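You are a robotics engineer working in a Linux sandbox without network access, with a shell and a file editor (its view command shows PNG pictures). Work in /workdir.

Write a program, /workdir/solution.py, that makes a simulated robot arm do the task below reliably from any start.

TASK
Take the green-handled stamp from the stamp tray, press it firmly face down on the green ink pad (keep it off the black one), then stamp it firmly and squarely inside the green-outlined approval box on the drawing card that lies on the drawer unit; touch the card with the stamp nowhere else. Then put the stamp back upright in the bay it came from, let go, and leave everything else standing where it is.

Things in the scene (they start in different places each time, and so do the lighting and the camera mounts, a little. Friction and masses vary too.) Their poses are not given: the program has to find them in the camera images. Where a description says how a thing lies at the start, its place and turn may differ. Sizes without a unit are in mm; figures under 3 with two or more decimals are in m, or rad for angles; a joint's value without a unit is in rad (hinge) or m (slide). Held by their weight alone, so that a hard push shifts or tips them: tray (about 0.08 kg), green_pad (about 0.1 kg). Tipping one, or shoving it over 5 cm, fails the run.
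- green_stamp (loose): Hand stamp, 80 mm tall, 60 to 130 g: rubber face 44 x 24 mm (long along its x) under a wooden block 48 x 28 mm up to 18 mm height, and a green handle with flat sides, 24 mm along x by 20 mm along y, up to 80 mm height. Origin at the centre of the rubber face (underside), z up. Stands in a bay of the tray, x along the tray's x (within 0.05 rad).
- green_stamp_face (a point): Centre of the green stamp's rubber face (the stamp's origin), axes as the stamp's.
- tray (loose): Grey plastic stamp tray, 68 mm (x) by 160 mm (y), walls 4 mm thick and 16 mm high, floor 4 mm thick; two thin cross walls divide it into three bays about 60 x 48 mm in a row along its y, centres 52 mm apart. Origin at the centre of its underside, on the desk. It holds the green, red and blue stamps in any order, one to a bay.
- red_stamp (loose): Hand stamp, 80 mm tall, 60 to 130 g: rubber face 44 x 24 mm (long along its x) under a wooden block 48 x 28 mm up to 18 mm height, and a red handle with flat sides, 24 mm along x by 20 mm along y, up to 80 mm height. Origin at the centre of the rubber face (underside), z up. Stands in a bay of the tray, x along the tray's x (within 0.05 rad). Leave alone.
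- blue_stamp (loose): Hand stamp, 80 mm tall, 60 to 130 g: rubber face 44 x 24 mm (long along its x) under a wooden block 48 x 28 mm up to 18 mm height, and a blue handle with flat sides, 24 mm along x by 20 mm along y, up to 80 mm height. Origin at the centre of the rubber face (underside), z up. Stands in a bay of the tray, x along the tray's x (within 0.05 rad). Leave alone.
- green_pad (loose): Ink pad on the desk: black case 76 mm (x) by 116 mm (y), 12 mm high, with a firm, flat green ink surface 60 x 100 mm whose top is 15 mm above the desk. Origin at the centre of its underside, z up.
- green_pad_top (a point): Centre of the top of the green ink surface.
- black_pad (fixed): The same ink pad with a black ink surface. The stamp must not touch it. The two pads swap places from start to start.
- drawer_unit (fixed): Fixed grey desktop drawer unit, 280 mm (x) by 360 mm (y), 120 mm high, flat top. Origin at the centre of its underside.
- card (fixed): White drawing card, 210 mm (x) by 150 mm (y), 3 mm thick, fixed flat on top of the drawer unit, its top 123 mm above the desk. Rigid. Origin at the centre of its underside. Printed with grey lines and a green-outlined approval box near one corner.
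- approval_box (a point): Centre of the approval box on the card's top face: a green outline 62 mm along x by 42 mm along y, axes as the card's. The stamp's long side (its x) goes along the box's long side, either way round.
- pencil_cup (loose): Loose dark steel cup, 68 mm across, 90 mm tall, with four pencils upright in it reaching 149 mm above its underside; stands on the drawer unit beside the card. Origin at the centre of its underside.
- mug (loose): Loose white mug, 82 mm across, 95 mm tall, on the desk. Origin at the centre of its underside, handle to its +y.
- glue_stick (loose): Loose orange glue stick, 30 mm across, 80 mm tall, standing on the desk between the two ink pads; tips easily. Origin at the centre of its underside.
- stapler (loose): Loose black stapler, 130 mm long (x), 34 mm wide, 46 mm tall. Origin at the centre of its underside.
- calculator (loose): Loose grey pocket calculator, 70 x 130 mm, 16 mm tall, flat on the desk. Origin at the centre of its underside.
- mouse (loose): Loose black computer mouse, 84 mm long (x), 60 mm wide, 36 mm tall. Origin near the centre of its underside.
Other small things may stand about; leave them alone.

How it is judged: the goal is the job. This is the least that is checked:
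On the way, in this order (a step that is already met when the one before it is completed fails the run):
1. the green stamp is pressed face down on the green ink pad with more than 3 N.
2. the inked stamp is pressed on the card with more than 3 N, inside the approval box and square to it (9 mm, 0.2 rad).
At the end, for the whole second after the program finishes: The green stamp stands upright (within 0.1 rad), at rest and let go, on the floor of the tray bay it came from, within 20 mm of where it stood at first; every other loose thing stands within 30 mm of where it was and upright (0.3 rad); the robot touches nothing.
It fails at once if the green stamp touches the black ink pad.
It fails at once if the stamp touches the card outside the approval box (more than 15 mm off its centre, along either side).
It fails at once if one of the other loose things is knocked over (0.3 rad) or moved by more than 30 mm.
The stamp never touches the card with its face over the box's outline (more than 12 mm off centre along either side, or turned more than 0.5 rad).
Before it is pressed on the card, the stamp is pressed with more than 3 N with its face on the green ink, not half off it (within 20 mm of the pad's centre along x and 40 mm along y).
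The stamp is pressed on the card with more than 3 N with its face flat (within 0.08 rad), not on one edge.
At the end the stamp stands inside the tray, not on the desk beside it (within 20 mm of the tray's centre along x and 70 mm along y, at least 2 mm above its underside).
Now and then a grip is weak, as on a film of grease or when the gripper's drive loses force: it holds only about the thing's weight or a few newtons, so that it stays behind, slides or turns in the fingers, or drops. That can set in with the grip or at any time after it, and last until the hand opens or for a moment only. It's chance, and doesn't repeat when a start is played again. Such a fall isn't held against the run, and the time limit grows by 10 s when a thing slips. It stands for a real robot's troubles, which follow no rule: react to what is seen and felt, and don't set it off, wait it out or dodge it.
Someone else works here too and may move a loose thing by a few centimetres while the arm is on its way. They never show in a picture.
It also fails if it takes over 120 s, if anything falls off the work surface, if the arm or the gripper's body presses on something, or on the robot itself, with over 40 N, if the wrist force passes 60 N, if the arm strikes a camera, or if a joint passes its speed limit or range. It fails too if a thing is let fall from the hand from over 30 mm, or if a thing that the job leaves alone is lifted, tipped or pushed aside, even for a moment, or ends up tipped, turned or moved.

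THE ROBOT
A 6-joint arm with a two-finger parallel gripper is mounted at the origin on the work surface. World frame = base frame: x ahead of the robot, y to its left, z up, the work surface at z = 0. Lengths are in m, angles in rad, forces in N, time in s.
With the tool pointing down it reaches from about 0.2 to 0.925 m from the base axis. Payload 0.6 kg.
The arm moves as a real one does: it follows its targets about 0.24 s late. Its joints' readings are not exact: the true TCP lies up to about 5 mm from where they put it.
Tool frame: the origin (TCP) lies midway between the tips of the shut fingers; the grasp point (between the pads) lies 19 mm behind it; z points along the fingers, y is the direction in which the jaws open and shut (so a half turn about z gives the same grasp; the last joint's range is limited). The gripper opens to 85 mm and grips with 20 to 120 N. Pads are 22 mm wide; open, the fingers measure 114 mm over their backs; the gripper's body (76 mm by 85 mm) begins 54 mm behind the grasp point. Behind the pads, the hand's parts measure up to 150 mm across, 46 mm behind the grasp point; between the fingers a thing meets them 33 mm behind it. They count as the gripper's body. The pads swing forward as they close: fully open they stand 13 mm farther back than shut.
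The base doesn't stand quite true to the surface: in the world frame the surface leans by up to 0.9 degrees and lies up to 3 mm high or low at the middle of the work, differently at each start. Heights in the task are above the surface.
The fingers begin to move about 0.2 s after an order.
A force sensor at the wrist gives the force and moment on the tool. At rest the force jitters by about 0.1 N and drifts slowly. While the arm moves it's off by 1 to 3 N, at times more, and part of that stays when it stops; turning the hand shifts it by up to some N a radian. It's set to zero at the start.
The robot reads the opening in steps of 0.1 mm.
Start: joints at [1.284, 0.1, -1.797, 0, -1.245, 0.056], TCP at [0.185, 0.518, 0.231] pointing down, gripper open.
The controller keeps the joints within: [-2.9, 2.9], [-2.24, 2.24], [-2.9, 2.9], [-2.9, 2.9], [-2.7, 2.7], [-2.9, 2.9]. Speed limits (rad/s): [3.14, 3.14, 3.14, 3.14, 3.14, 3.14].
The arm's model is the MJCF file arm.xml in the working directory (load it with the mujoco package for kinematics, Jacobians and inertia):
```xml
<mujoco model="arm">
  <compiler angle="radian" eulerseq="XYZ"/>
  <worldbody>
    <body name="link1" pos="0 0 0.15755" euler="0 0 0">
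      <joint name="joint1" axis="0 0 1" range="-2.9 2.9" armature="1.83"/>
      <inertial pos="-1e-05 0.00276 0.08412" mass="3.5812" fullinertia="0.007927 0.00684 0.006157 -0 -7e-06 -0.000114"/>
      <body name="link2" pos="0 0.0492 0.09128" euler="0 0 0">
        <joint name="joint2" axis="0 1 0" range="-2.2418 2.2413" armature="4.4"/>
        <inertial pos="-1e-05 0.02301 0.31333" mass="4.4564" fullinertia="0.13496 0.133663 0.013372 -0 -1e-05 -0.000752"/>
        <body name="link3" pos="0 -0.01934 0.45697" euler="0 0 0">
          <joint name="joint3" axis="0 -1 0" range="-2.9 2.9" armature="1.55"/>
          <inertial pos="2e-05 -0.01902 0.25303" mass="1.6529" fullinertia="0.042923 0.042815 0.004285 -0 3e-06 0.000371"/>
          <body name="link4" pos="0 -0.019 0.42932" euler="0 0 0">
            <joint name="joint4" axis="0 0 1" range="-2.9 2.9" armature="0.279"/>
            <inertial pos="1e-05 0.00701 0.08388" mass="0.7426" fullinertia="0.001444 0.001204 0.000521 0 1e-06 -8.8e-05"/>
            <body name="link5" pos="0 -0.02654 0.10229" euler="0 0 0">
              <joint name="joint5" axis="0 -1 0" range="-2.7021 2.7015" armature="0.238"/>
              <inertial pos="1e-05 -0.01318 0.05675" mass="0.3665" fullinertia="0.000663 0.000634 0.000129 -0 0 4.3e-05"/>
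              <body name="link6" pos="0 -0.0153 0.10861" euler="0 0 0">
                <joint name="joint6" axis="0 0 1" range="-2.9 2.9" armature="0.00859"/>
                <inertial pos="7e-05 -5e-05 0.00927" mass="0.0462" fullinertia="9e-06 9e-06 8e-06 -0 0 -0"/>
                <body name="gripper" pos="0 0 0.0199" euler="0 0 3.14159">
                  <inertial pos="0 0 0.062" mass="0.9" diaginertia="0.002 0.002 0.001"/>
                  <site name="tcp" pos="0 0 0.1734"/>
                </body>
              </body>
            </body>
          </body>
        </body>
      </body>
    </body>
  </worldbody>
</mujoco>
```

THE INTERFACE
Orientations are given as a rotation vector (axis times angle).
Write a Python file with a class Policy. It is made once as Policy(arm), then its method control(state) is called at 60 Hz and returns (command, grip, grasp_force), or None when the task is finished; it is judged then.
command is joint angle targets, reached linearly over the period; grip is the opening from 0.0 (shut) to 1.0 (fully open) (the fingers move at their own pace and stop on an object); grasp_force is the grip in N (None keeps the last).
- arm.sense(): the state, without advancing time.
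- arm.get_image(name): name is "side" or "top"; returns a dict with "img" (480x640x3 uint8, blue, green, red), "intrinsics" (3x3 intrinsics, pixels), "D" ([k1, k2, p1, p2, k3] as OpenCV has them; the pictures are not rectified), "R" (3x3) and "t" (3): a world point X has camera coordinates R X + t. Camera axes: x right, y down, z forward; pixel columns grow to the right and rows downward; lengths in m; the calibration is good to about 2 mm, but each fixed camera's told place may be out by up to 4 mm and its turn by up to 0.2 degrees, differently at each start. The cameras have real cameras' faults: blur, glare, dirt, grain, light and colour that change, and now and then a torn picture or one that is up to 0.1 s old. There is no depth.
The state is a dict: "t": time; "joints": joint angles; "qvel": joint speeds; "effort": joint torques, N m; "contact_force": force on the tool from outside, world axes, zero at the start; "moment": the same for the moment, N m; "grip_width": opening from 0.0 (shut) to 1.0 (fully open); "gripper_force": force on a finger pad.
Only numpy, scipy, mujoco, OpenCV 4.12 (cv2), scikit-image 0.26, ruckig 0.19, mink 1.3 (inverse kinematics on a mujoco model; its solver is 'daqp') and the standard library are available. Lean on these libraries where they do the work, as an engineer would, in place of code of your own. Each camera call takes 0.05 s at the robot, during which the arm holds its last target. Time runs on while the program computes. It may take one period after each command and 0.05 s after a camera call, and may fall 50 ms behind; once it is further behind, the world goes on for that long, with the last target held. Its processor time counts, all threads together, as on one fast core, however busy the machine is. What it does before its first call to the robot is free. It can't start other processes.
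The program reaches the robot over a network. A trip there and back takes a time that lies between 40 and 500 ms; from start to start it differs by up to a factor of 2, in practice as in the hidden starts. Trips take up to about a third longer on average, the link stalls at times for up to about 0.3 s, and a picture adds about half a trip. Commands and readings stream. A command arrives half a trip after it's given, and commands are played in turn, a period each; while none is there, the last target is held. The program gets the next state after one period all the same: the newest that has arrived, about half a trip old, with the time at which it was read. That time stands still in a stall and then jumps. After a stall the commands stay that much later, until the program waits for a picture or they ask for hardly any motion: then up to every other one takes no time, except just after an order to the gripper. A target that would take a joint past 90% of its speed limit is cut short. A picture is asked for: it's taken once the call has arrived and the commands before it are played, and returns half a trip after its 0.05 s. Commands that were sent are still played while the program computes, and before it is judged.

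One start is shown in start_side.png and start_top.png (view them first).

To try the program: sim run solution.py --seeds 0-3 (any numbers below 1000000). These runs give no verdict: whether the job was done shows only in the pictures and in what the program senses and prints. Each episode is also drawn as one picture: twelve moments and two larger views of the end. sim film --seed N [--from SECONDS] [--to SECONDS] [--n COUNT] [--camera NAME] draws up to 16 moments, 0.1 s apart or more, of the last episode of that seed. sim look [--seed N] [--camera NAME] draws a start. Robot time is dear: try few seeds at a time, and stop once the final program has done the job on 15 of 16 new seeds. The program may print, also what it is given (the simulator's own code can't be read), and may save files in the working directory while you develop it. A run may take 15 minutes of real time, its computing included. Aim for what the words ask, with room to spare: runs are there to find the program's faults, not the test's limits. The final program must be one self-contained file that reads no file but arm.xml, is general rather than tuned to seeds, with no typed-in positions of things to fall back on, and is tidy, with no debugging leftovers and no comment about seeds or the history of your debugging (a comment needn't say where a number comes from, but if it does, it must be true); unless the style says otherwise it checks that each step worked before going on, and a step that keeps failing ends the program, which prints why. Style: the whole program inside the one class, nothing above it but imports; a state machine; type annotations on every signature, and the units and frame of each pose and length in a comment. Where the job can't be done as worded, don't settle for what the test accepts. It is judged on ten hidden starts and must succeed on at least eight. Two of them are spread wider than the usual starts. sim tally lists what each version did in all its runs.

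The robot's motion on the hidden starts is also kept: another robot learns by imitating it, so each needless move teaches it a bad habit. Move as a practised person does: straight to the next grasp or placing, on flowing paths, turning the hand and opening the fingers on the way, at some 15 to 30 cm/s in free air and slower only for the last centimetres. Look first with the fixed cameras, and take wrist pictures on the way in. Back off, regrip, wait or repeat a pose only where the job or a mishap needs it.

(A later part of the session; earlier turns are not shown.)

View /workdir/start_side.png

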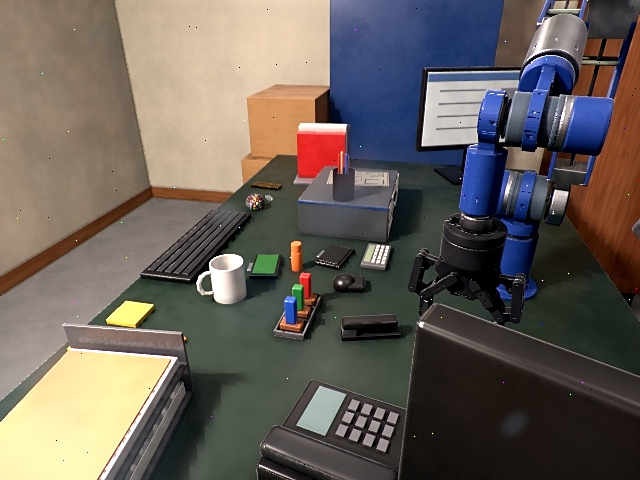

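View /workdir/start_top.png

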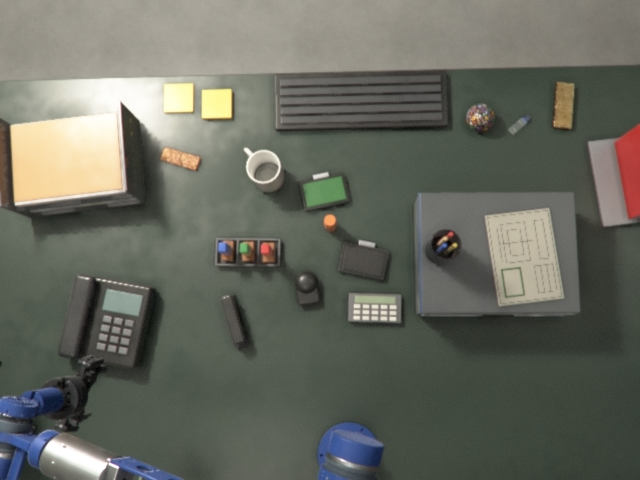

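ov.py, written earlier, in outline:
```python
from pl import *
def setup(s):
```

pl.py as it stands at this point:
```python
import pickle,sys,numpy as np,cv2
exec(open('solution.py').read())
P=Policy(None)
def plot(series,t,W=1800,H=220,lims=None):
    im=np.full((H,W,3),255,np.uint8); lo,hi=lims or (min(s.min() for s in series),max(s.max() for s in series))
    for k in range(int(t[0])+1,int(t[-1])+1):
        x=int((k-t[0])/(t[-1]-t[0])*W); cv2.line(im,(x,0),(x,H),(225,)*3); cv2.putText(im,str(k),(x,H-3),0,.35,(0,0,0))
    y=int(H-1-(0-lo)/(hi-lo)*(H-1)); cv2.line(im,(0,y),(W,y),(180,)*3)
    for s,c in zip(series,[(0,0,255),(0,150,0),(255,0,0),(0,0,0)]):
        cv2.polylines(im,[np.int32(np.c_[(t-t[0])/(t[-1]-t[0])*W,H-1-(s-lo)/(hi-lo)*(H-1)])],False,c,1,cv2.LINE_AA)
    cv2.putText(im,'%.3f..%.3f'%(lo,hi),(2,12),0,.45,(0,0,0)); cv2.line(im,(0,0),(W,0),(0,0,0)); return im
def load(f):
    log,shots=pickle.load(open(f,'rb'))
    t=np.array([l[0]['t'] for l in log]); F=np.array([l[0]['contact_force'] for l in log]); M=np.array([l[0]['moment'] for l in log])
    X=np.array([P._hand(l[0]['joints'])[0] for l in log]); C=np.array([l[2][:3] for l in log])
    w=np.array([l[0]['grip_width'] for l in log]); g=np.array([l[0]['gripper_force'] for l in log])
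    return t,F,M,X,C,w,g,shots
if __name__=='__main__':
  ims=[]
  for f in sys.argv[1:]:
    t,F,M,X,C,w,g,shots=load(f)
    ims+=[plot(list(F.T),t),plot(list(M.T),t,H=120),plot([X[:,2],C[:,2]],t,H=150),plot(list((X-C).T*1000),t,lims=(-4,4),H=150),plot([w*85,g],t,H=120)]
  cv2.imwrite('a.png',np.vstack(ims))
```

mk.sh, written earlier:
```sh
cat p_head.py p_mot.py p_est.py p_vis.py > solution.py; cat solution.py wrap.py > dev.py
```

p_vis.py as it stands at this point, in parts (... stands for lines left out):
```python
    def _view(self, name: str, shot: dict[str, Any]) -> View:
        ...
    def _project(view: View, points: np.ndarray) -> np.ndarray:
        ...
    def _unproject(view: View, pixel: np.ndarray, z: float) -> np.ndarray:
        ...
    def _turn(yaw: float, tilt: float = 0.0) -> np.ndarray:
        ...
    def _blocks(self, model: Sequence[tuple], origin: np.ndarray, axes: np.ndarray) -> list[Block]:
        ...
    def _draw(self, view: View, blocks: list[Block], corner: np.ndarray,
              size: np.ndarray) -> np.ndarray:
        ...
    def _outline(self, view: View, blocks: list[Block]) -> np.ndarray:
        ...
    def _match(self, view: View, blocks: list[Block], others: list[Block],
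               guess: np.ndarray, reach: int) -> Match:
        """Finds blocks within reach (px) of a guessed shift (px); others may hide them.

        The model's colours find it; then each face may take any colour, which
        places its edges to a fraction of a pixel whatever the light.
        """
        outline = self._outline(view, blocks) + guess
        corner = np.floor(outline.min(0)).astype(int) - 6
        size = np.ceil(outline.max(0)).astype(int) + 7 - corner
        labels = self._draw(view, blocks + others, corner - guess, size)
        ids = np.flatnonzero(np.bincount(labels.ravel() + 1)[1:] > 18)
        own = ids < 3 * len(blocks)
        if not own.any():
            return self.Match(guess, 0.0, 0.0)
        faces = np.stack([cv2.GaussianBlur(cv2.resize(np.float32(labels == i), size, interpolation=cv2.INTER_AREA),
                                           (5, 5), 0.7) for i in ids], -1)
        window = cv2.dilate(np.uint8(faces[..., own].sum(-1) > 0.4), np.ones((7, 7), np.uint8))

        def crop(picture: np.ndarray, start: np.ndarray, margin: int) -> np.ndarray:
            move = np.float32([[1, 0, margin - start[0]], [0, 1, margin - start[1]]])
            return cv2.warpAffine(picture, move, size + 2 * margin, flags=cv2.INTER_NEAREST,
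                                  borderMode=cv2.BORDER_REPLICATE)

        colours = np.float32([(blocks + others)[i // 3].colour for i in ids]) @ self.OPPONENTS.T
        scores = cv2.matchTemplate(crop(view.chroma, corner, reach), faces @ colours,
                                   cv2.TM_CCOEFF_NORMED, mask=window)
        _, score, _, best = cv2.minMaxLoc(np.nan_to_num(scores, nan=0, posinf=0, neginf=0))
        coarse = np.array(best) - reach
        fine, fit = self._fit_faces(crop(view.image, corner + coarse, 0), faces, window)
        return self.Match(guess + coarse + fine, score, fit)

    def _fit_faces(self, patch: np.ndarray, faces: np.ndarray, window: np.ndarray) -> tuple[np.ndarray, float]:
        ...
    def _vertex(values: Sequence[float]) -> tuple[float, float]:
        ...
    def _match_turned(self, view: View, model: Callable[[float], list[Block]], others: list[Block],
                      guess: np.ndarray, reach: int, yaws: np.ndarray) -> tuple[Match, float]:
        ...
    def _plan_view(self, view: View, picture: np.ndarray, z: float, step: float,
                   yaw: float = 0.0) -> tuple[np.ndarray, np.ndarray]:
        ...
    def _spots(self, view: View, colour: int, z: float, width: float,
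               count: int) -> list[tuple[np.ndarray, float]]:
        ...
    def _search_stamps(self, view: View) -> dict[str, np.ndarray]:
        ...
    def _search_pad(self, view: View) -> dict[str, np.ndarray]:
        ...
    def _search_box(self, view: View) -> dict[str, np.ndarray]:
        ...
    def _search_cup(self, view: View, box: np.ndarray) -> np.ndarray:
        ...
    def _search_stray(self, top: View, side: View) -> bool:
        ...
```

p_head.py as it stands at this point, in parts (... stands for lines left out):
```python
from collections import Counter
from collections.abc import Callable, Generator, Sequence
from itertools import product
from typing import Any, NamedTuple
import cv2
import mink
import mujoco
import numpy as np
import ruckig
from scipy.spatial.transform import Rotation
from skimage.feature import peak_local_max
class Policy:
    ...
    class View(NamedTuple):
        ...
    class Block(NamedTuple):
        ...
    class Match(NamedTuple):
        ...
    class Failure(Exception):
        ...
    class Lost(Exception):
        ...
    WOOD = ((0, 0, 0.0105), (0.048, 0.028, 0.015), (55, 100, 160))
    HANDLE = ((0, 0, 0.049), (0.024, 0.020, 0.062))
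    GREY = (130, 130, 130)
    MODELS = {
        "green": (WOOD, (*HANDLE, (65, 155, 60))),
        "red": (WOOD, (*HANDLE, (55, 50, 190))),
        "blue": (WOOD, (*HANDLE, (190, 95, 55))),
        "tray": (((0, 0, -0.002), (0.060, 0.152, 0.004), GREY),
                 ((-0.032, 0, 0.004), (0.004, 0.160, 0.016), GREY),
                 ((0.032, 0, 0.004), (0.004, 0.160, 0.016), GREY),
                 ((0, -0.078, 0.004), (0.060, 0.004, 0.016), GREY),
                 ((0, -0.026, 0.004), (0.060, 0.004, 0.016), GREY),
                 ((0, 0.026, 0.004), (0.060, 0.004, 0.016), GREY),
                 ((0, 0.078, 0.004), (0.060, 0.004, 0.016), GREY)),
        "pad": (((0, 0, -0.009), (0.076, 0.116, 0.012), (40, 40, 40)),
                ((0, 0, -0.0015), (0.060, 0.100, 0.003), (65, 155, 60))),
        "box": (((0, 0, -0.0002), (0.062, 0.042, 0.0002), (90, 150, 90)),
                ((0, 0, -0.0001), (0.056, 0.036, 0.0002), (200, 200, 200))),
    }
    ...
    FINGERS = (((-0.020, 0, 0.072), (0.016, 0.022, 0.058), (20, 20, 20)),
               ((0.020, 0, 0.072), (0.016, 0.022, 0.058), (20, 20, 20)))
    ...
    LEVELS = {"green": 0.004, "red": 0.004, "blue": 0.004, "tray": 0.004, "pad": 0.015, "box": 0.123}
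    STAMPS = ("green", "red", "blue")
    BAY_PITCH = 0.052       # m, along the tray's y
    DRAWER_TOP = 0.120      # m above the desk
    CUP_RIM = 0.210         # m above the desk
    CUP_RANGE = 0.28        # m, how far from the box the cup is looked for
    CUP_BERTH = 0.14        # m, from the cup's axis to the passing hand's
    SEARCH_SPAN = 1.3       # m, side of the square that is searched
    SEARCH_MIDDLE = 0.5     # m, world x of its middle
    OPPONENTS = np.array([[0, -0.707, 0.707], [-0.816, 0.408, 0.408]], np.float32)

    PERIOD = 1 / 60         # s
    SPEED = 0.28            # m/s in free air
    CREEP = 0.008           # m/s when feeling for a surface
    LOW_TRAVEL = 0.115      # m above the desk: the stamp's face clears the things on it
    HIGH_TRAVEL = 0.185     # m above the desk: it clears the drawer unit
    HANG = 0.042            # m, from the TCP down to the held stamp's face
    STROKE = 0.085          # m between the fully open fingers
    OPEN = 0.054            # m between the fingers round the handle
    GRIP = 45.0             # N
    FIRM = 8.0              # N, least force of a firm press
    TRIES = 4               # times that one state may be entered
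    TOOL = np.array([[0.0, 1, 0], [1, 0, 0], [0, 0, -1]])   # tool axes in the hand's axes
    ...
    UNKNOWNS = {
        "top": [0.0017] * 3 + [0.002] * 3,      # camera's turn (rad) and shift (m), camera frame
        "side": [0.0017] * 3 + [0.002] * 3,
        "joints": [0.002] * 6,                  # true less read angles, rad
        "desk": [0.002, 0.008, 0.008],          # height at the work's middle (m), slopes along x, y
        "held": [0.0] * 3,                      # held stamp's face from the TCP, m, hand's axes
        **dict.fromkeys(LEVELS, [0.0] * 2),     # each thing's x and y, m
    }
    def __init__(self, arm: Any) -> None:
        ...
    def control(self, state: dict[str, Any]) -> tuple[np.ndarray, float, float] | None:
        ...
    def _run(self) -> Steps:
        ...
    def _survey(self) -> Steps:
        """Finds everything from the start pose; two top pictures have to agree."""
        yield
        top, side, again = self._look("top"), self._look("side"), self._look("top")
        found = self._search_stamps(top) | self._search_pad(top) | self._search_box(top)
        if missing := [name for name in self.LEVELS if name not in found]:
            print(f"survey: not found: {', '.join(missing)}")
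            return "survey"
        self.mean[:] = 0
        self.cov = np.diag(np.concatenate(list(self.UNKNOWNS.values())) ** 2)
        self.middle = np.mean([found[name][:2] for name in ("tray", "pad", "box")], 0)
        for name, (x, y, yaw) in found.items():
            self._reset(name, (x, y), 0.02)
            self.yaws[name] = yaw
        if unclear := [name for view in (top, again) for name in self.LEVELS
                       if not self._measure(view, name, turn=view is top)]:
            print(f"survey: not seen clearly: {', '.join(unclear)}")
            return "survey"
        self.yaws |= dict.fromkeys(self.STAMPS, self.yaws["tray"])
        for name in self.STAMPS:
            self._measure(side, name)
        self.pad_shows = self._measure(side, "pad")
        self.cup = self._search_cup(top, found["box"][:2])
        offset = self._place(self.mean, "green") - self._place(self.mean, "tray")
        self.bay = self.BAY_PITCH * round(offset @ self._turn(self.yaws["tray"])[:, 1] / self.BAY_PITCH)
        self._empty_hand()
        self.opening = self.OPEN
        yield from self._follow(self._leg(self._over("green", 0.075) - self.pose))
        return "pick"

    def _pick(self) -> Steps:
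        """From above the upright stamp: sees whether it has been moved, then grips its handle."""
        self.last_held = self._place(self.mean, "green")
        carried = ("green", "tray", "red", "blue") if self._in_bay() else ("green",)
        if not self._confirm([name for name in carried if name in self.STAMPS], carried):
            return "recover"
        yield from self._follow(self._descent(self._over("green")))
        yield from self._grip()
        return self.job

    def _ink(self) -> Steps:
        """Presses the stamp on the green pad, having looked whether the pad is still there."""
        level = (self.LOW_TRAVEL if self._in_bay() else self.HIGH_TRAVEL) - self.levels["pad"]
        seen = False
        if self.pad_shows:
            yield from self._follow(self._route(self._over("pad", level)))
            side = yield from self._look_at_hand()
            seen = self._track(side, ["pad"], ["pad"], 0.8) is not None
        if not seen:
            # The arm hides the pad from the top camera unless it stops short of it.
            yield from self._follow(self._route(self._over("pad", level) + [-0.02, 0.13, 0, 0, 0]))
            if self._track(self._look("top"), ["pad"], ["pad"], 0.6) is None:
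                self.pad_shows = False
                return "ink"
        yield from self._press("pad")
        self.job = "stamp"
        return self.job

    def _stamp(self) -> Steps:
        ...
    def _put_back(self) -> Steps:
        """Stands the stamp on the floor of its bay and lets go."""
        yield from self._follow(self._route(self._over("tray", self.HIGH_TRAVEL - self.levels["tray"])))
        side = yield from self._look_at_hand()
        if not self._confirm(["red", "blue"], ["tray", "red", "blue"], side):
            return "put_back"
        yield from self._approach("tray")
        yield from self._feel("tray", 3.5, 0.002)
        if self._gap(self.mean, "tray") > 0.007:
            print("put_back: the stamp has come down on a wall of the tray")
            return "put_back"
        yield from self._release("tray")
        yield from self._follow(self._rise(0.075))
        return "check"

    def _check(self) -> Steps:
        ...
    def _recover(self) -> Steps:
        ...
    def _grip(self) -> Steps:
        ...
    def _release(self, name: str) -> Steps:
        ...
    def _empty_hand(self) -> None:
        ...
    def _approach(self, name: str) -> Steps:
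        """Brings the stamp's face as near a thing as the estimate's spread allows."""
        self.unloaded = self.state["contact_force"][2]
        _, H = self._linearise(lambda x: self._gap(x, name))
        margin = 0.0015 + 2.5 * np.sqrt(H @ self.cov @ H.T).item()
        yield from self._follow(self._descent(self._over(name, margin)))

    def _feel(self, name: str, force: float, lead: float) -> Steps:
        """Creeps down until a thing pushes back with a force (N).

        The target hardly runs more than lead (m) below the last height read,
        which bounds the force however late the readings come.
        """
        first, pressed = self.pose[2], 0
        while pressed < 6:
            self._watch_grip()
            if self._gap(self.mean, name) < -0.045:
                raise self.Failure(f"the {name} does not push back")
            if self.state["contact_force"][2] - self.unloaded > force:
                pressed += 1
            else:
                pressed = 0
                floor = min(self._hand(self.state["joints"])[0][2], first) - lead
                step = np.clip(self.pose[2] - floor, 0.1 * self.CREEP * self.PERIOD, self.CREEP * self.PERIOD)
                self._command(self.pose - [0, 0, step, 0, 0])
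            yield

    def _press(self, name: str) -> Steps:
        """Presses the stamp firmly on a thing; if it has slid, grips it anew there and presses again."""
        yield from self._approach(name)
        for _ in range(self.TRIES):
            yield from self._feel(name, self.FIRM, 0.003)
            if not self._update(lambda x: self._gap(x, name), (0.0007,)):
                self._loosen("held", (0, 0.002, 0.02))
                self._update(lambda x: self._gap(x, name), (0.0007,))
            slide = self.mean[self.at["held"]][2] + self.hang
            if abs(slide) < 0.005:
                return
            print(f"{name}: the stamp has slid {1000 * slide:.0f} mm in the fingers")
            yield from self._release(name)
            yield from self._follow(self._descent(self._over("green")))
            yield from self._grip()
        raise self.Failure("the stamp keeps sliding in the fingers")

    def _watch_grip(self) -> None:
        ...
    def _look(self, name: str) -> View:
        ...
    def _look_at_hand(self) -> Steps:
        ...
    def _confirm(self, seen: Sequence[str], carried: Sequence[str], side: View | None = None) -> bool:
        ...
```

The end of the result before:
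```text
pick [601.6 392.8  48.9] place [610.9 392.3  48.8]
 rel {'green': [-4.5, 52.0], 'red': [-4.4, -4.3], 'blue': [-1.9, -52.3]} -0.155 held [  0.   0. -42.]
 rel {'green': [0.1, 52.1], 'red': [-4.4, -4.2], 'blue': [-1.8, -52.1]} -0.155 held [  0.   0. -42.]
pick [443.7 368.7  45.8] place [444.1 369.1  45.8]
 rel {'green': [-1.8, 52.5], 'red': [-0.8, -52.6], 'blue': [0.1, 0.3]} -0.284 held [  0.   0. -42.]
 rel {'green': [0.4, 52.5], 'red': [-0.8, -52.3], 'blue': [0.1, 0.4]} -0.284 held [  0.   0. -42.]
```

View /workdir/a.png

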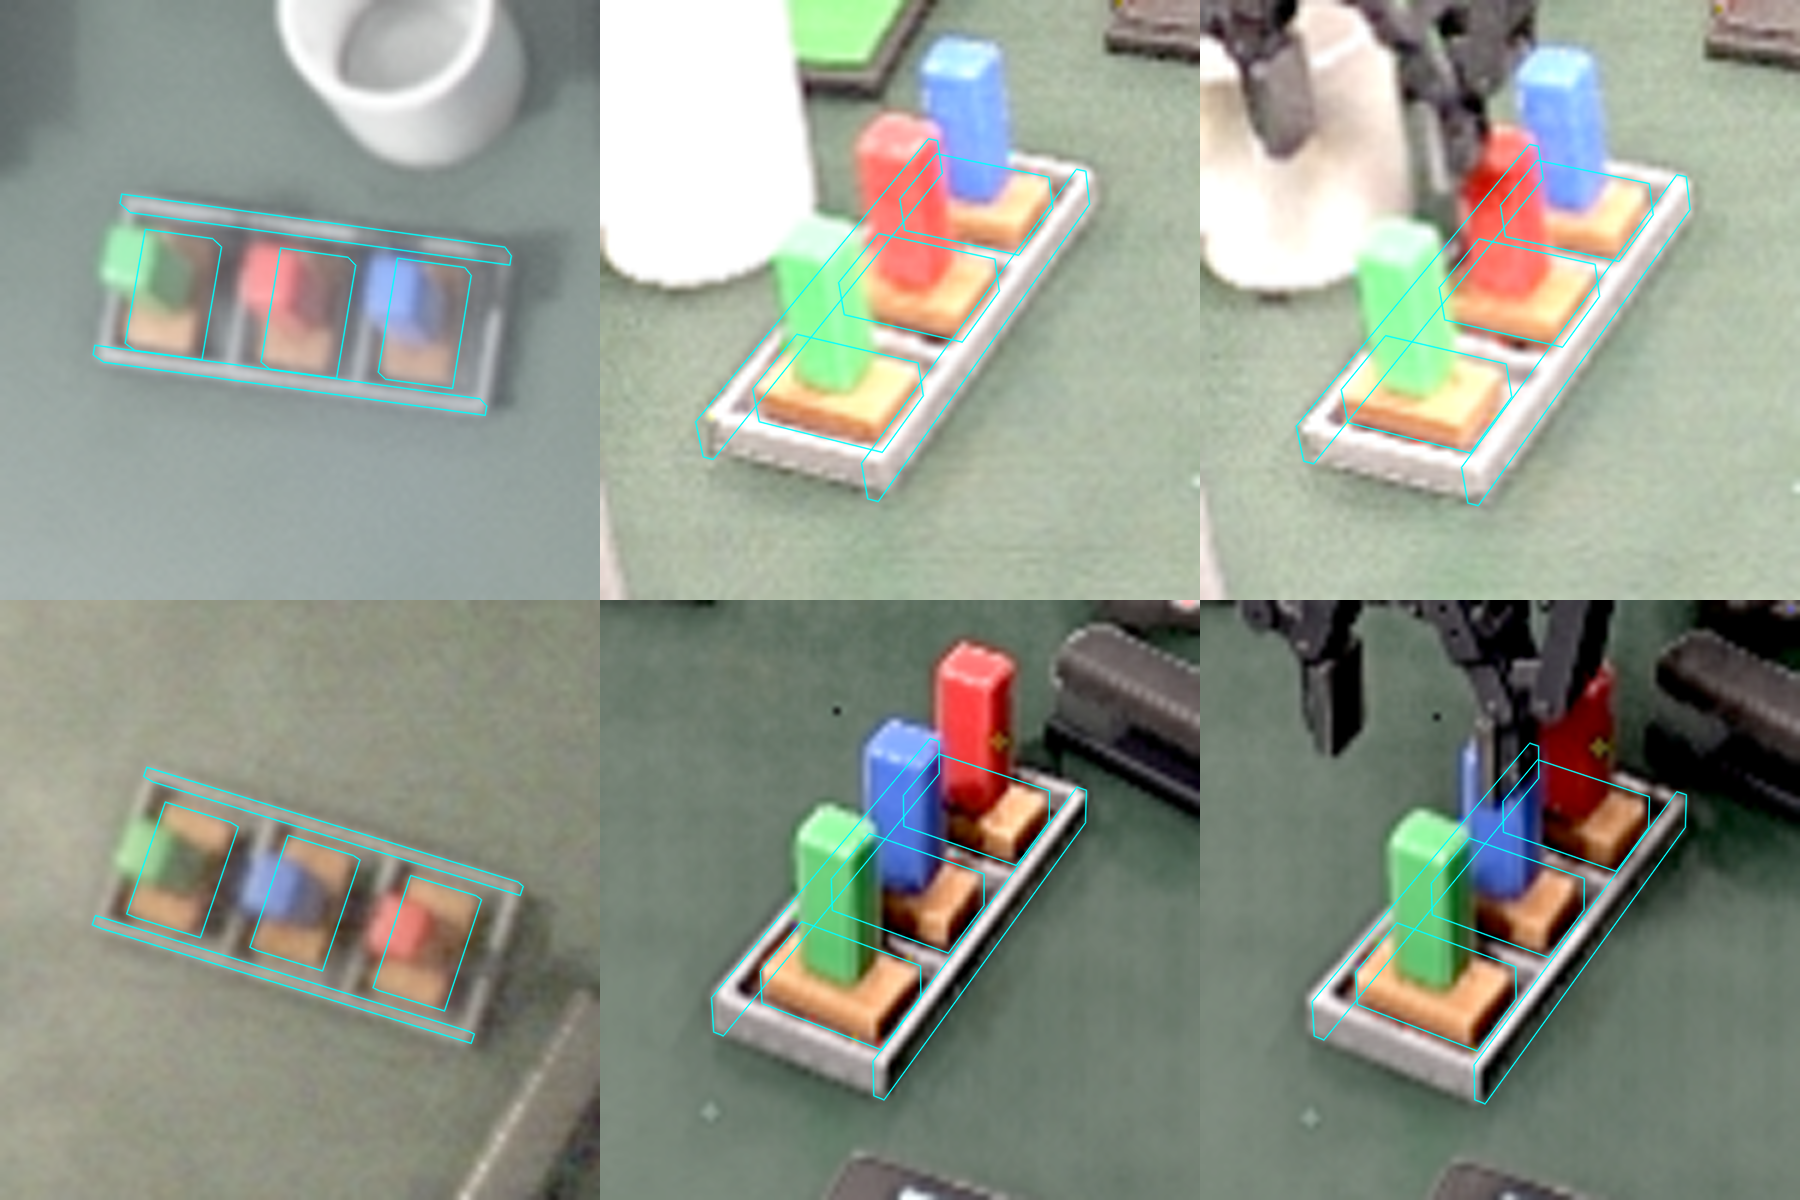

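```bash
cd /workdir; cat > t5.py <<'E'
from ov import *
import glob
ims=[]
for f in sorted(glob.glob('data/run_17992145*')):
    t,F,M,X,C,w,g,shots=load(f); print(f[-10:])
    sd=[s for s in shots if s[0]=='side']; hv=[s for s in sd if .2<s[2]['grip_width']<.32 and s[6][1]>.15 and s[6][2]>.2][0]
    for s,e,hold in ((shots[0],shots[3],0),(shots[2],shots[3],0),(shots[1],shots[3],0),(hv,shots[3],1),(sd[-1],shots[3],2)):
        v=setup(s[:3]+e[3:]); P.holding=hold==1; o=P._place(P.mean,'tray'); b=P._bias(v,o)
        if hold==2: P.mean[P.at['green']]=s[3][P.at['green']]
        m,y=P._match_turned(v,lambda y:P._blocks(P.MODELS['tray'],o,P._turn(y)),P._beside([]),b,0,P.yaws['tray']+.03*np.arange(-2,3))
        print('  ',v.name,np.round(m.shift-b,1),round(y-P.yaws['tray'],3),round(m.fit,2))
        if v.name=='side' and hold<2: ims.append(tile(v,P._blocks(P.MODELS['tray'],o,P._turn(y))[1:],m.shift,'',Z=6,W=80,H=90))
cv2.imwrite('a.png',np.vstack([np.hstack(ims[i:i+4]) for i in range(0,len(ims),4)]))
E
python t5.py
```

View /workdir/a.png

```text
449340.pkl
   top [0. 0.] 0.002 0.92
   top [ 0.1 -0. ] 0.001 0.92
   side [1.  0.1] 0.017 0.74
   side [1.3 0.8] 0.021 0.77
   side [1.2 0.6] 0.028 0.73
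083032.pkl
   top [0.2 0.1] -0.001 0.84
   top [0.2 0.1] -0.001 0.84
   side [0.  0.1] -0.006 0.87
   side [-0.2  0.1] -0.017 0.88
   side [-0.4 -0. ] -0.02 0.84
807979.pkl
Traceback (most recent call last):
  File "/workdir/t5.py", line 6, in <module>
    sd=[s for s in shots if s[0]=='side']; hv=[s for s in sd if .2<s[2]['grip_width']<.32 and s[6][1]>.15 and s[6][2]>.2][0]
                                              ~~~~~~~~~~~~~~~~~~~~~~~~~~~~~~~~~~~~~~~~~~~~~~~~~~~~~~~~~~~~~~~~~~~~~~~~~~~^^^
IndexError: list index out of range
```

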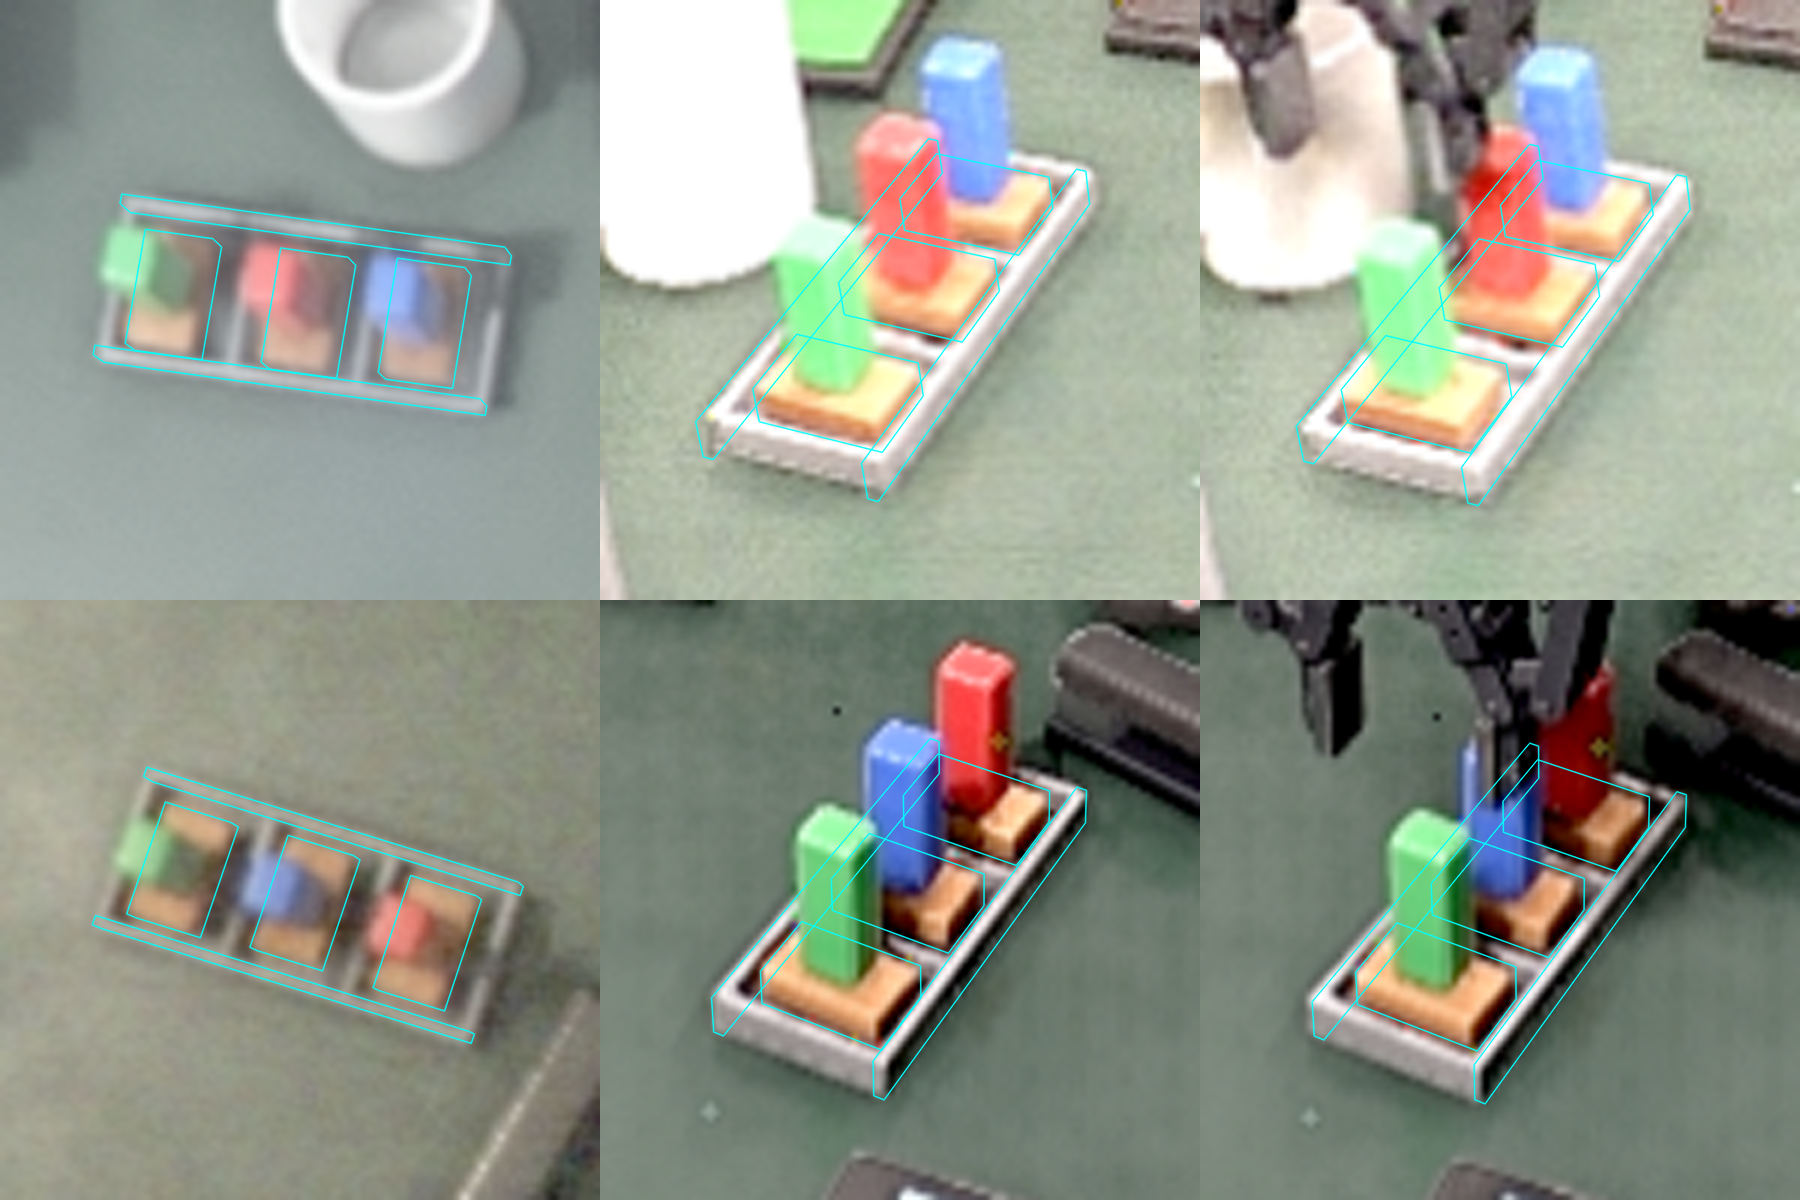

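```bash
cd /workdir; sed -i 's/s\[6\]\[1\]>.15/s[6][1]>0.05/' t5.py; python t5.py
```

View /workdir/a.png

```text
449340.pkl
   top [0. 0.] 0.002 0.92
   top [ 0.1 -0. ] 0.001 0.92
   side [1.  0.1] 0.017 0.74
   side [1.3 0.8] 0.021 0.77
   side [1.2 0.6] 0.028 0.73
083032.pkl
   top [0.2 0.1] -0.001 0.84
   top [0.2 0.1] -0.001 0.84
   side [0.  0.1] -0.006 0.87
   side [-0.2  0.1] -0.017 0.88
   side [-0.4 -0. ] -0.02 0.84
807979.pkl
   top [-0.1 -0.3] -0.002 0.81
   top [-0.2 -0.3] -0.002 0.79
   side [0.2 0.2] 0.022 0.79
   side [0.2 0.1] 0.022 0.82
   side [-0.1  0.1] 0.019 0.79
270523.pkl
   top [-0.1 -0.3] -0.002 0.85
   top [-0.1 -0.3] -0.002 0.85
   side [ 0.9 -0.1] 0.001 0.84
   side [1.1 0.9] 0.033 0.87
   side [0.1 0.6] 0.006 0.83
038901.pkl
   top [-0.1 -0. ] -0.001 0.89
   top [-0.1 -0.1] 0.002 0.88
   side [-0.9 -0.2] 0.005 0.83
   side [-0.  -0.1] 0.06 0.78
   side [ 0.  -0.5] 0.06 0.79
780695.pkl
   top [-0.1 -0.1] 0.0 0.85
   top [-0.2 -0.1] 0.0 0.84
   side [0.  0.1] -0.007 0.81
   side [0.3 0.1] -0.027 0.82
   side [ 0.8 -0.7] -0.023 0.78
```

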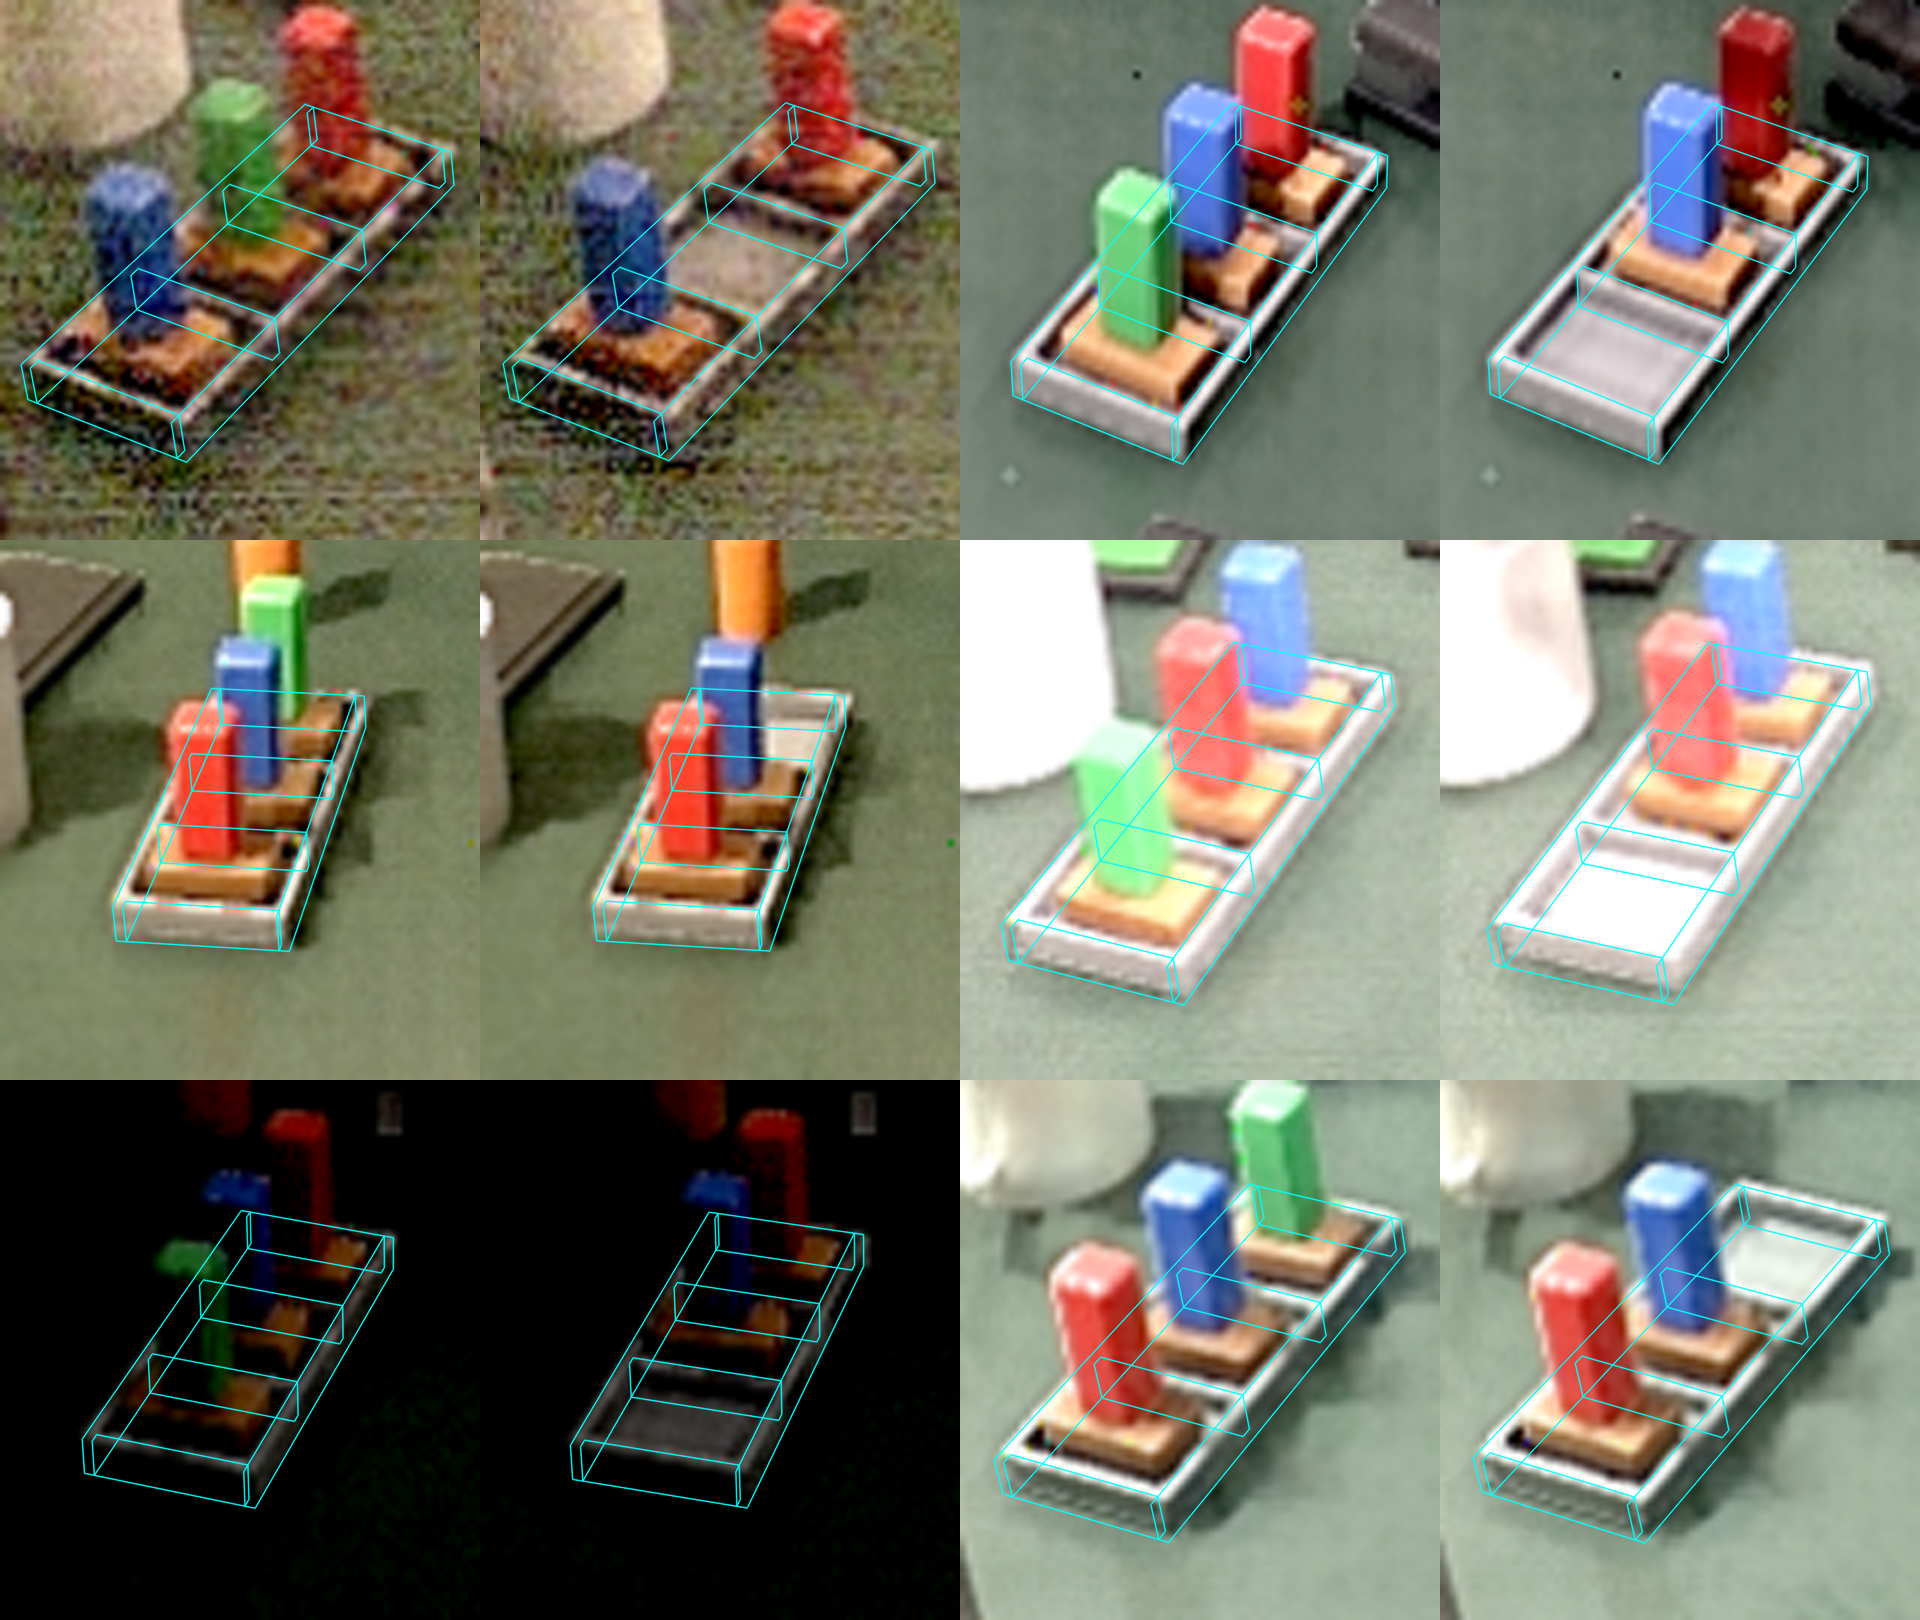

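```bash
cd /workdir; python - <<'E'
from pl import *
for f,tm in (('data/run_1799214551886083032.pkl',7.4),('data/run_1799214551965807979.pkl',4.0)):
    t,F,M,X,C,w,g,shots=load(f); i=np.searchsorted(t,tm); p=np.array([*shots[3][3][P.at['pad']],0.0])
    print(X[i],p,np.linalg.norm(X[i]-p),np.linalg.norm((X[i]-p)[:2]), 'tray',shots[3][3][P.at['green']], X[i-20])
import glob
from ov import tile,setup
ims=[]
for f in sorted(glob.glob('data/run_17992145*')):
    t,F,M,X,C,w,g,shots=load(f)
    for s in [shots[1]]+[s for s in shots[4:6] if s[2]['grip_width']<.32][:1]:
        v=setup(s[:3]+shots[3][3:]); b=P._thing('pad'); gs=P._bias(v,b[1].centre); m=P._match(v,b,P._beside([]),gs,12)
        ims.append(tile(v,b[1:],m.shift,'%s %.2f'%(np.round(m.shift-gs,1),m.score),Z=3,W=100,H=100))
cv2.imwrite('a.png',np.vstack([np.hstack(ims[i:i+6]) for i in range(0,len(ims),6)]))
E
```

View /workdir/a.png

```text
[0.6352887  0.14543997 0.15850865] [0.7115253  0.05528306 0.        ] 0.19764938666838652 0.11806899136055557 tray [0.44337985 0.36859033] [0.5763548  0.21437112 0.158437  ]
[0.50188765 0.19144985 0.13767577] [ 0.45333976 -0.05882744  0.        ] 0.2897416689196576 0.25494238174597694 tray [0.55653744 0.13415219] [0.43724506 0.25820958 0.15667795]
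```

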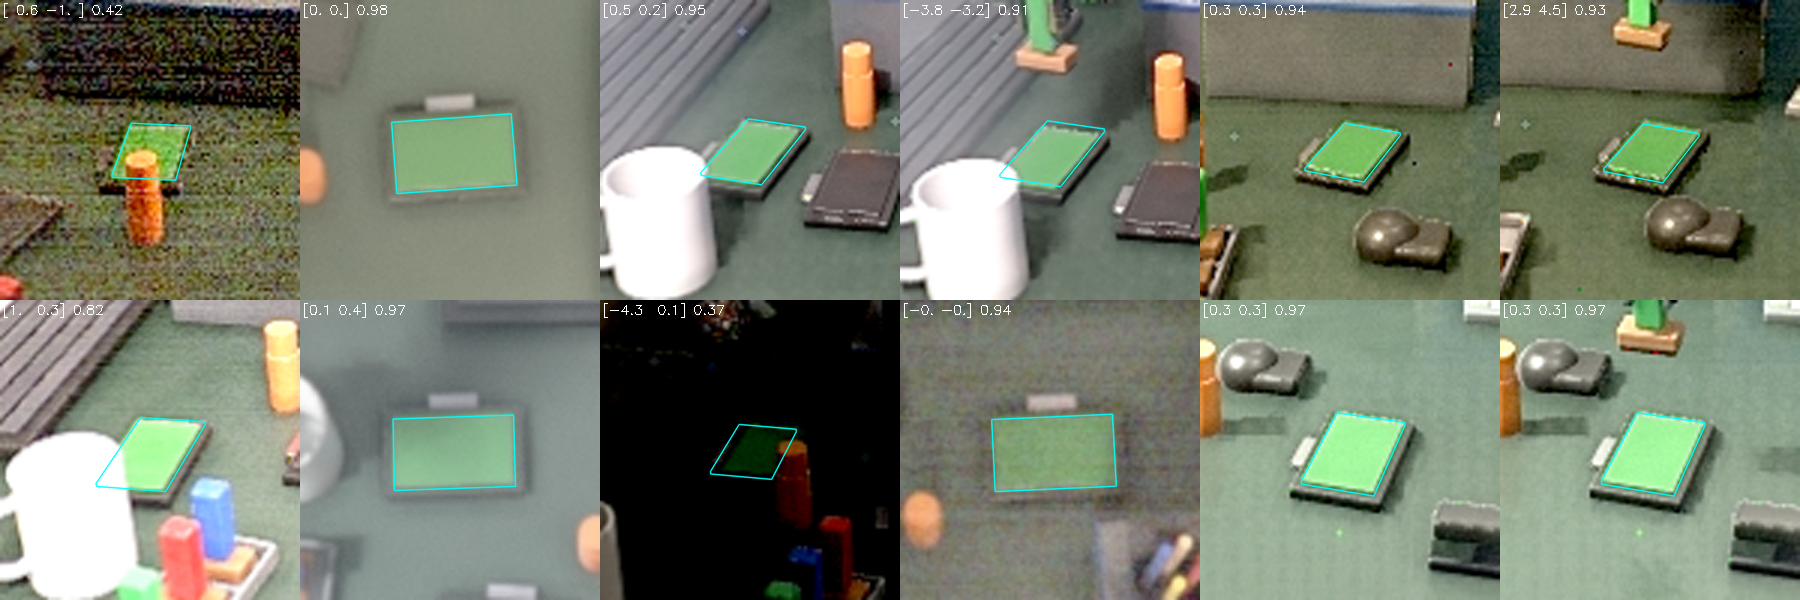

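```bash
cd /workdir; python - <<'E'
def rep(f,a,b):
    s=open(f).read(); assert s.count(a)==1,(f,a,s.count(a)); open(f,'w').write(s.replace(a,b))
rep('p_vis.py','''        scores = cv2.matchTemplate(crop(view.chroma, corner, reach), faces @ colours,
                                   cv2.TM_CCOEFF_NORMED, mask=window)
''','''        chroma = crop(view.chroma, corner, reach)
        if colours[own, 0].max() <= 0:      # to a model with no red in it, reddish things are mere background
            chroma[chroma[..., 0] > 8], colours[colours[:, 0] > 8] = 0, 0
        scores = cv2.matchTemplate(chroma, faces @ colours, cv2.TM_CCOEFF_NORMED, mask=window)
''')
rep('p_head.py','''        for name in self.STAMPS:
            self._measure(side, name)
        self.pad_shows = self._measure(side, "pad")
''','''        for name in (*self.STAMPS, "tray", "pad"):
            self._measure(side, name)
        pad = self._thing("pad")
        self.pad_shows = self._match(side, pad, self._beside([]), self._bias(side, pad[1].centre), 2).score > 0.7
''')
rep('p_head.py','["pad"], ["pad"], 0.8)','["pad"], ["pad"], 0.65)')
rep('p_head.py','[-0.02, 0.13, 0, 0, 0]','[-0.02, 0.115, 0, 0, 0]')
rep('p_head.py','''        yield from self._follow(self._descent(self._over("green")))
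        yield from self._grip()
        return self.job
''','''        goal = self._over("green")
        if self._in_bay():
            # The fingers centre the stamp; in the middle of its bay it is farthest from the walls.
            along = self._turn(self.yaws["tray"])[:, 0]
            goal[:3] += along * (along @ (self._home() - self.last_held))
        yield from self._follow(self._descent(goal))
        yield from self._grip()
        return self.job
''')
rep('p_head.py','''        yield from self._approach("tray")
''','''        self._loosen("tray", (0.002, 0.001))        # taking the stamp out may have nudged it
        self._measure(side, "tray", turn=True)
        yield from self._approach("tray")
''')
rep('p_head.py','margin = 0.0015 + 2.5 *','margin = 0.001 + 2 *')
rep('p_head.py','self.FIRM, 0.003)','self.FIRM, 0.004)')
rep('p_head.py','CREEP = 0.008 ','CREEP = 0.010 ')
rep('p_head.py','0.1 * self.CREEP * self.PERIOD','0.08 * self.CREEP * self.PERIOD')
rep('p_head.py','"tray", 3.5, 0.002)','"tray", 3.5, 0.0025)')
rep('p_head.py','self._gap(self.mean, "tray") > 0.007','self._gap(self.mean, "tray") > 0.005')
E
sh mk.sh
cat > inj.py <<'E'
_W=Policy
class Policy(_W):
    """fault injection: MODE=(job, delay s after the state starts, opening m, duration s)"""
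    t0=None; n=0; done=False
    def control(s,st):
        r=super().control(st)
        if r is None: return r
        job,delay,op,dur=MODE
        if s.t0 is None and s.holding and s.job==job: s.t0=s.n
        s.n+=1
        if s.t0 is not None and not s.holding: s.done=True
        if s.t0 is not None and not s.done and delay<=(s.n-s.t0)/60<delay+dur: return r[0],op/.085,20.
        return r
E
mkinj(){ (cat dev.py; echo "MODE=$1"; cat inj.py) > dinj.py; sim run dinj.py --seeds $2 | grep -v -e 'upd _measure [a-z]* side.*True' -e '^1 run'; }; declare -f mkinj > fn.sh
mkinj "('ink',0,0.030,0.55)" 8; mkinj "('stamp',1.0,0.032,0.3)" 9;  mkinj "('ink',1.5,0.0241,30)" 10
```

```text
seed 8: ran (40.33 s, 1.55 s of it while the program computed)
  peaks (forces smoothed over 0.04 s; joint_speed as a share of its limit): {'wrist_N': 17.89, 'joint_speed': 0.27}; upsets: ['green_pad was moved 16 mm at 20.4 s']
  printed:
      t4.5 track ['green', 'red', 'blue'] side [0.  0.1] [0.91 0.79]
    ink: the stamp is not in the hand
      t13.1 upd _measure green top [-0.34 -0.1 ] True [0.93 0.87]
      t16.4 track ['green', 'red', 'blue'] side [0. 0.] [0.92 0.81]
      t21.2 upd _measure_held  side [-0.9  -0.03] True [0.91 0.78]
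      t21.2 track ['pad'] side [-4.5  2.2] [0.96 0.85]
    pad: moved by 16 mm, -0.03 rad
      t24.0 felt pad in 1.6 s [ 0.1 -0.  -0.7] sd [2.6 3.4 1.9]
      t27.7 upd _measure_held  side [ 0.96 -0.66] True [0.79 0.82]
      t30.0 felt box in 1.6 s [ 0.1 -0.2  1.4] sd [1.9 2.5 2.6]
      t34.3 upd _measure_held  side [-2.03  0.28] True [0.86 0.73]
      t34.3 track ['red', 'blue'] side [-0.1  0.1] [0.93 0.8 ]
      t36.9 felt tray in 1.2 s [-10.5  50.9  -0. ] sd [1.4 1.6 0.4]
      t38.8 track ['green'] side [0.1 0. ] [0.89 0.77]
    Done: inked, stamped and put back.
    data/run_1799214818720910007.pkl
seed 8 drawn, picture: /workdir/pics/film_13_8.png
seed 9: ran (22.32 s, 1.37 s of it while the program computed)
  peaks (forces smoothed over 0.04 s; joint_speed as a share of its limit): {'wrist_N': 23.91, 'joint_speed': 0.37}; upsets: ['green_pad was moved 22 mm at 8.3 s']
  printed:
      t4.6 track ['green', 'red', 'blue'] side [0.1 0.3] [0.95 0.89]
      t9.1 upd _measure_held  side [ 0.63 -0.11] True [0.94 0.87]
      t9.1 track ['pad'] side [ 7.1 -1. ] [0.98 0.88]
    pad: moved by 20 mm, 0.01 rad
      t11.8 felt pad in 1.4 s [0.4 0.  0.4] sd [2.6 3.4 1.8]
    stamp: the stamp is not in the hand
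    Stopped in recover: the stamp is not to be found standing anywhere
    data/run_1799214855022379542.pkl
seed 9 drawn, picture: /workdir/pics/film_14_9.png
seed 10: ran (33.89 s, 0.82 s of it while the program computed)
  peaks (forces smoothed over 0.04 s; joint_speed as a share of its limit): {'wrist_N': 20.18, 'joint_speed': 0.35}
  printed:
      t4.3 track ['green', 'red', 'blue'] side [-0.8 -0.4] [0.85 0.7 ]
      t8.8 upd _measure_held  side [-0.35  0.66] True [0.85 0.86]
      t8.8 track ['pad'] side [-0.1  0.5] [0.97 0.79]
      t11.4 felt pad in 1.7 s [ 0.7 -0.  -2.5] sd [1.8 1.7 1.8]
      t22.4 felt box in 6.4 s [ -0.   -0.1 -37.7] sd [2.  2.4 2.6]
      t22.4 upd _press box  [-37.74] False 
    box: the stamp has slid 40 mm in the fingers
    stamp: the stamp is not in the hand
    Stopped in recover: the stamp is not to be found standing anywhere
    data/run_1799214877836843500.pkl
seed 10 drawn, picture: /workdir/pics/film_15_10.png
```

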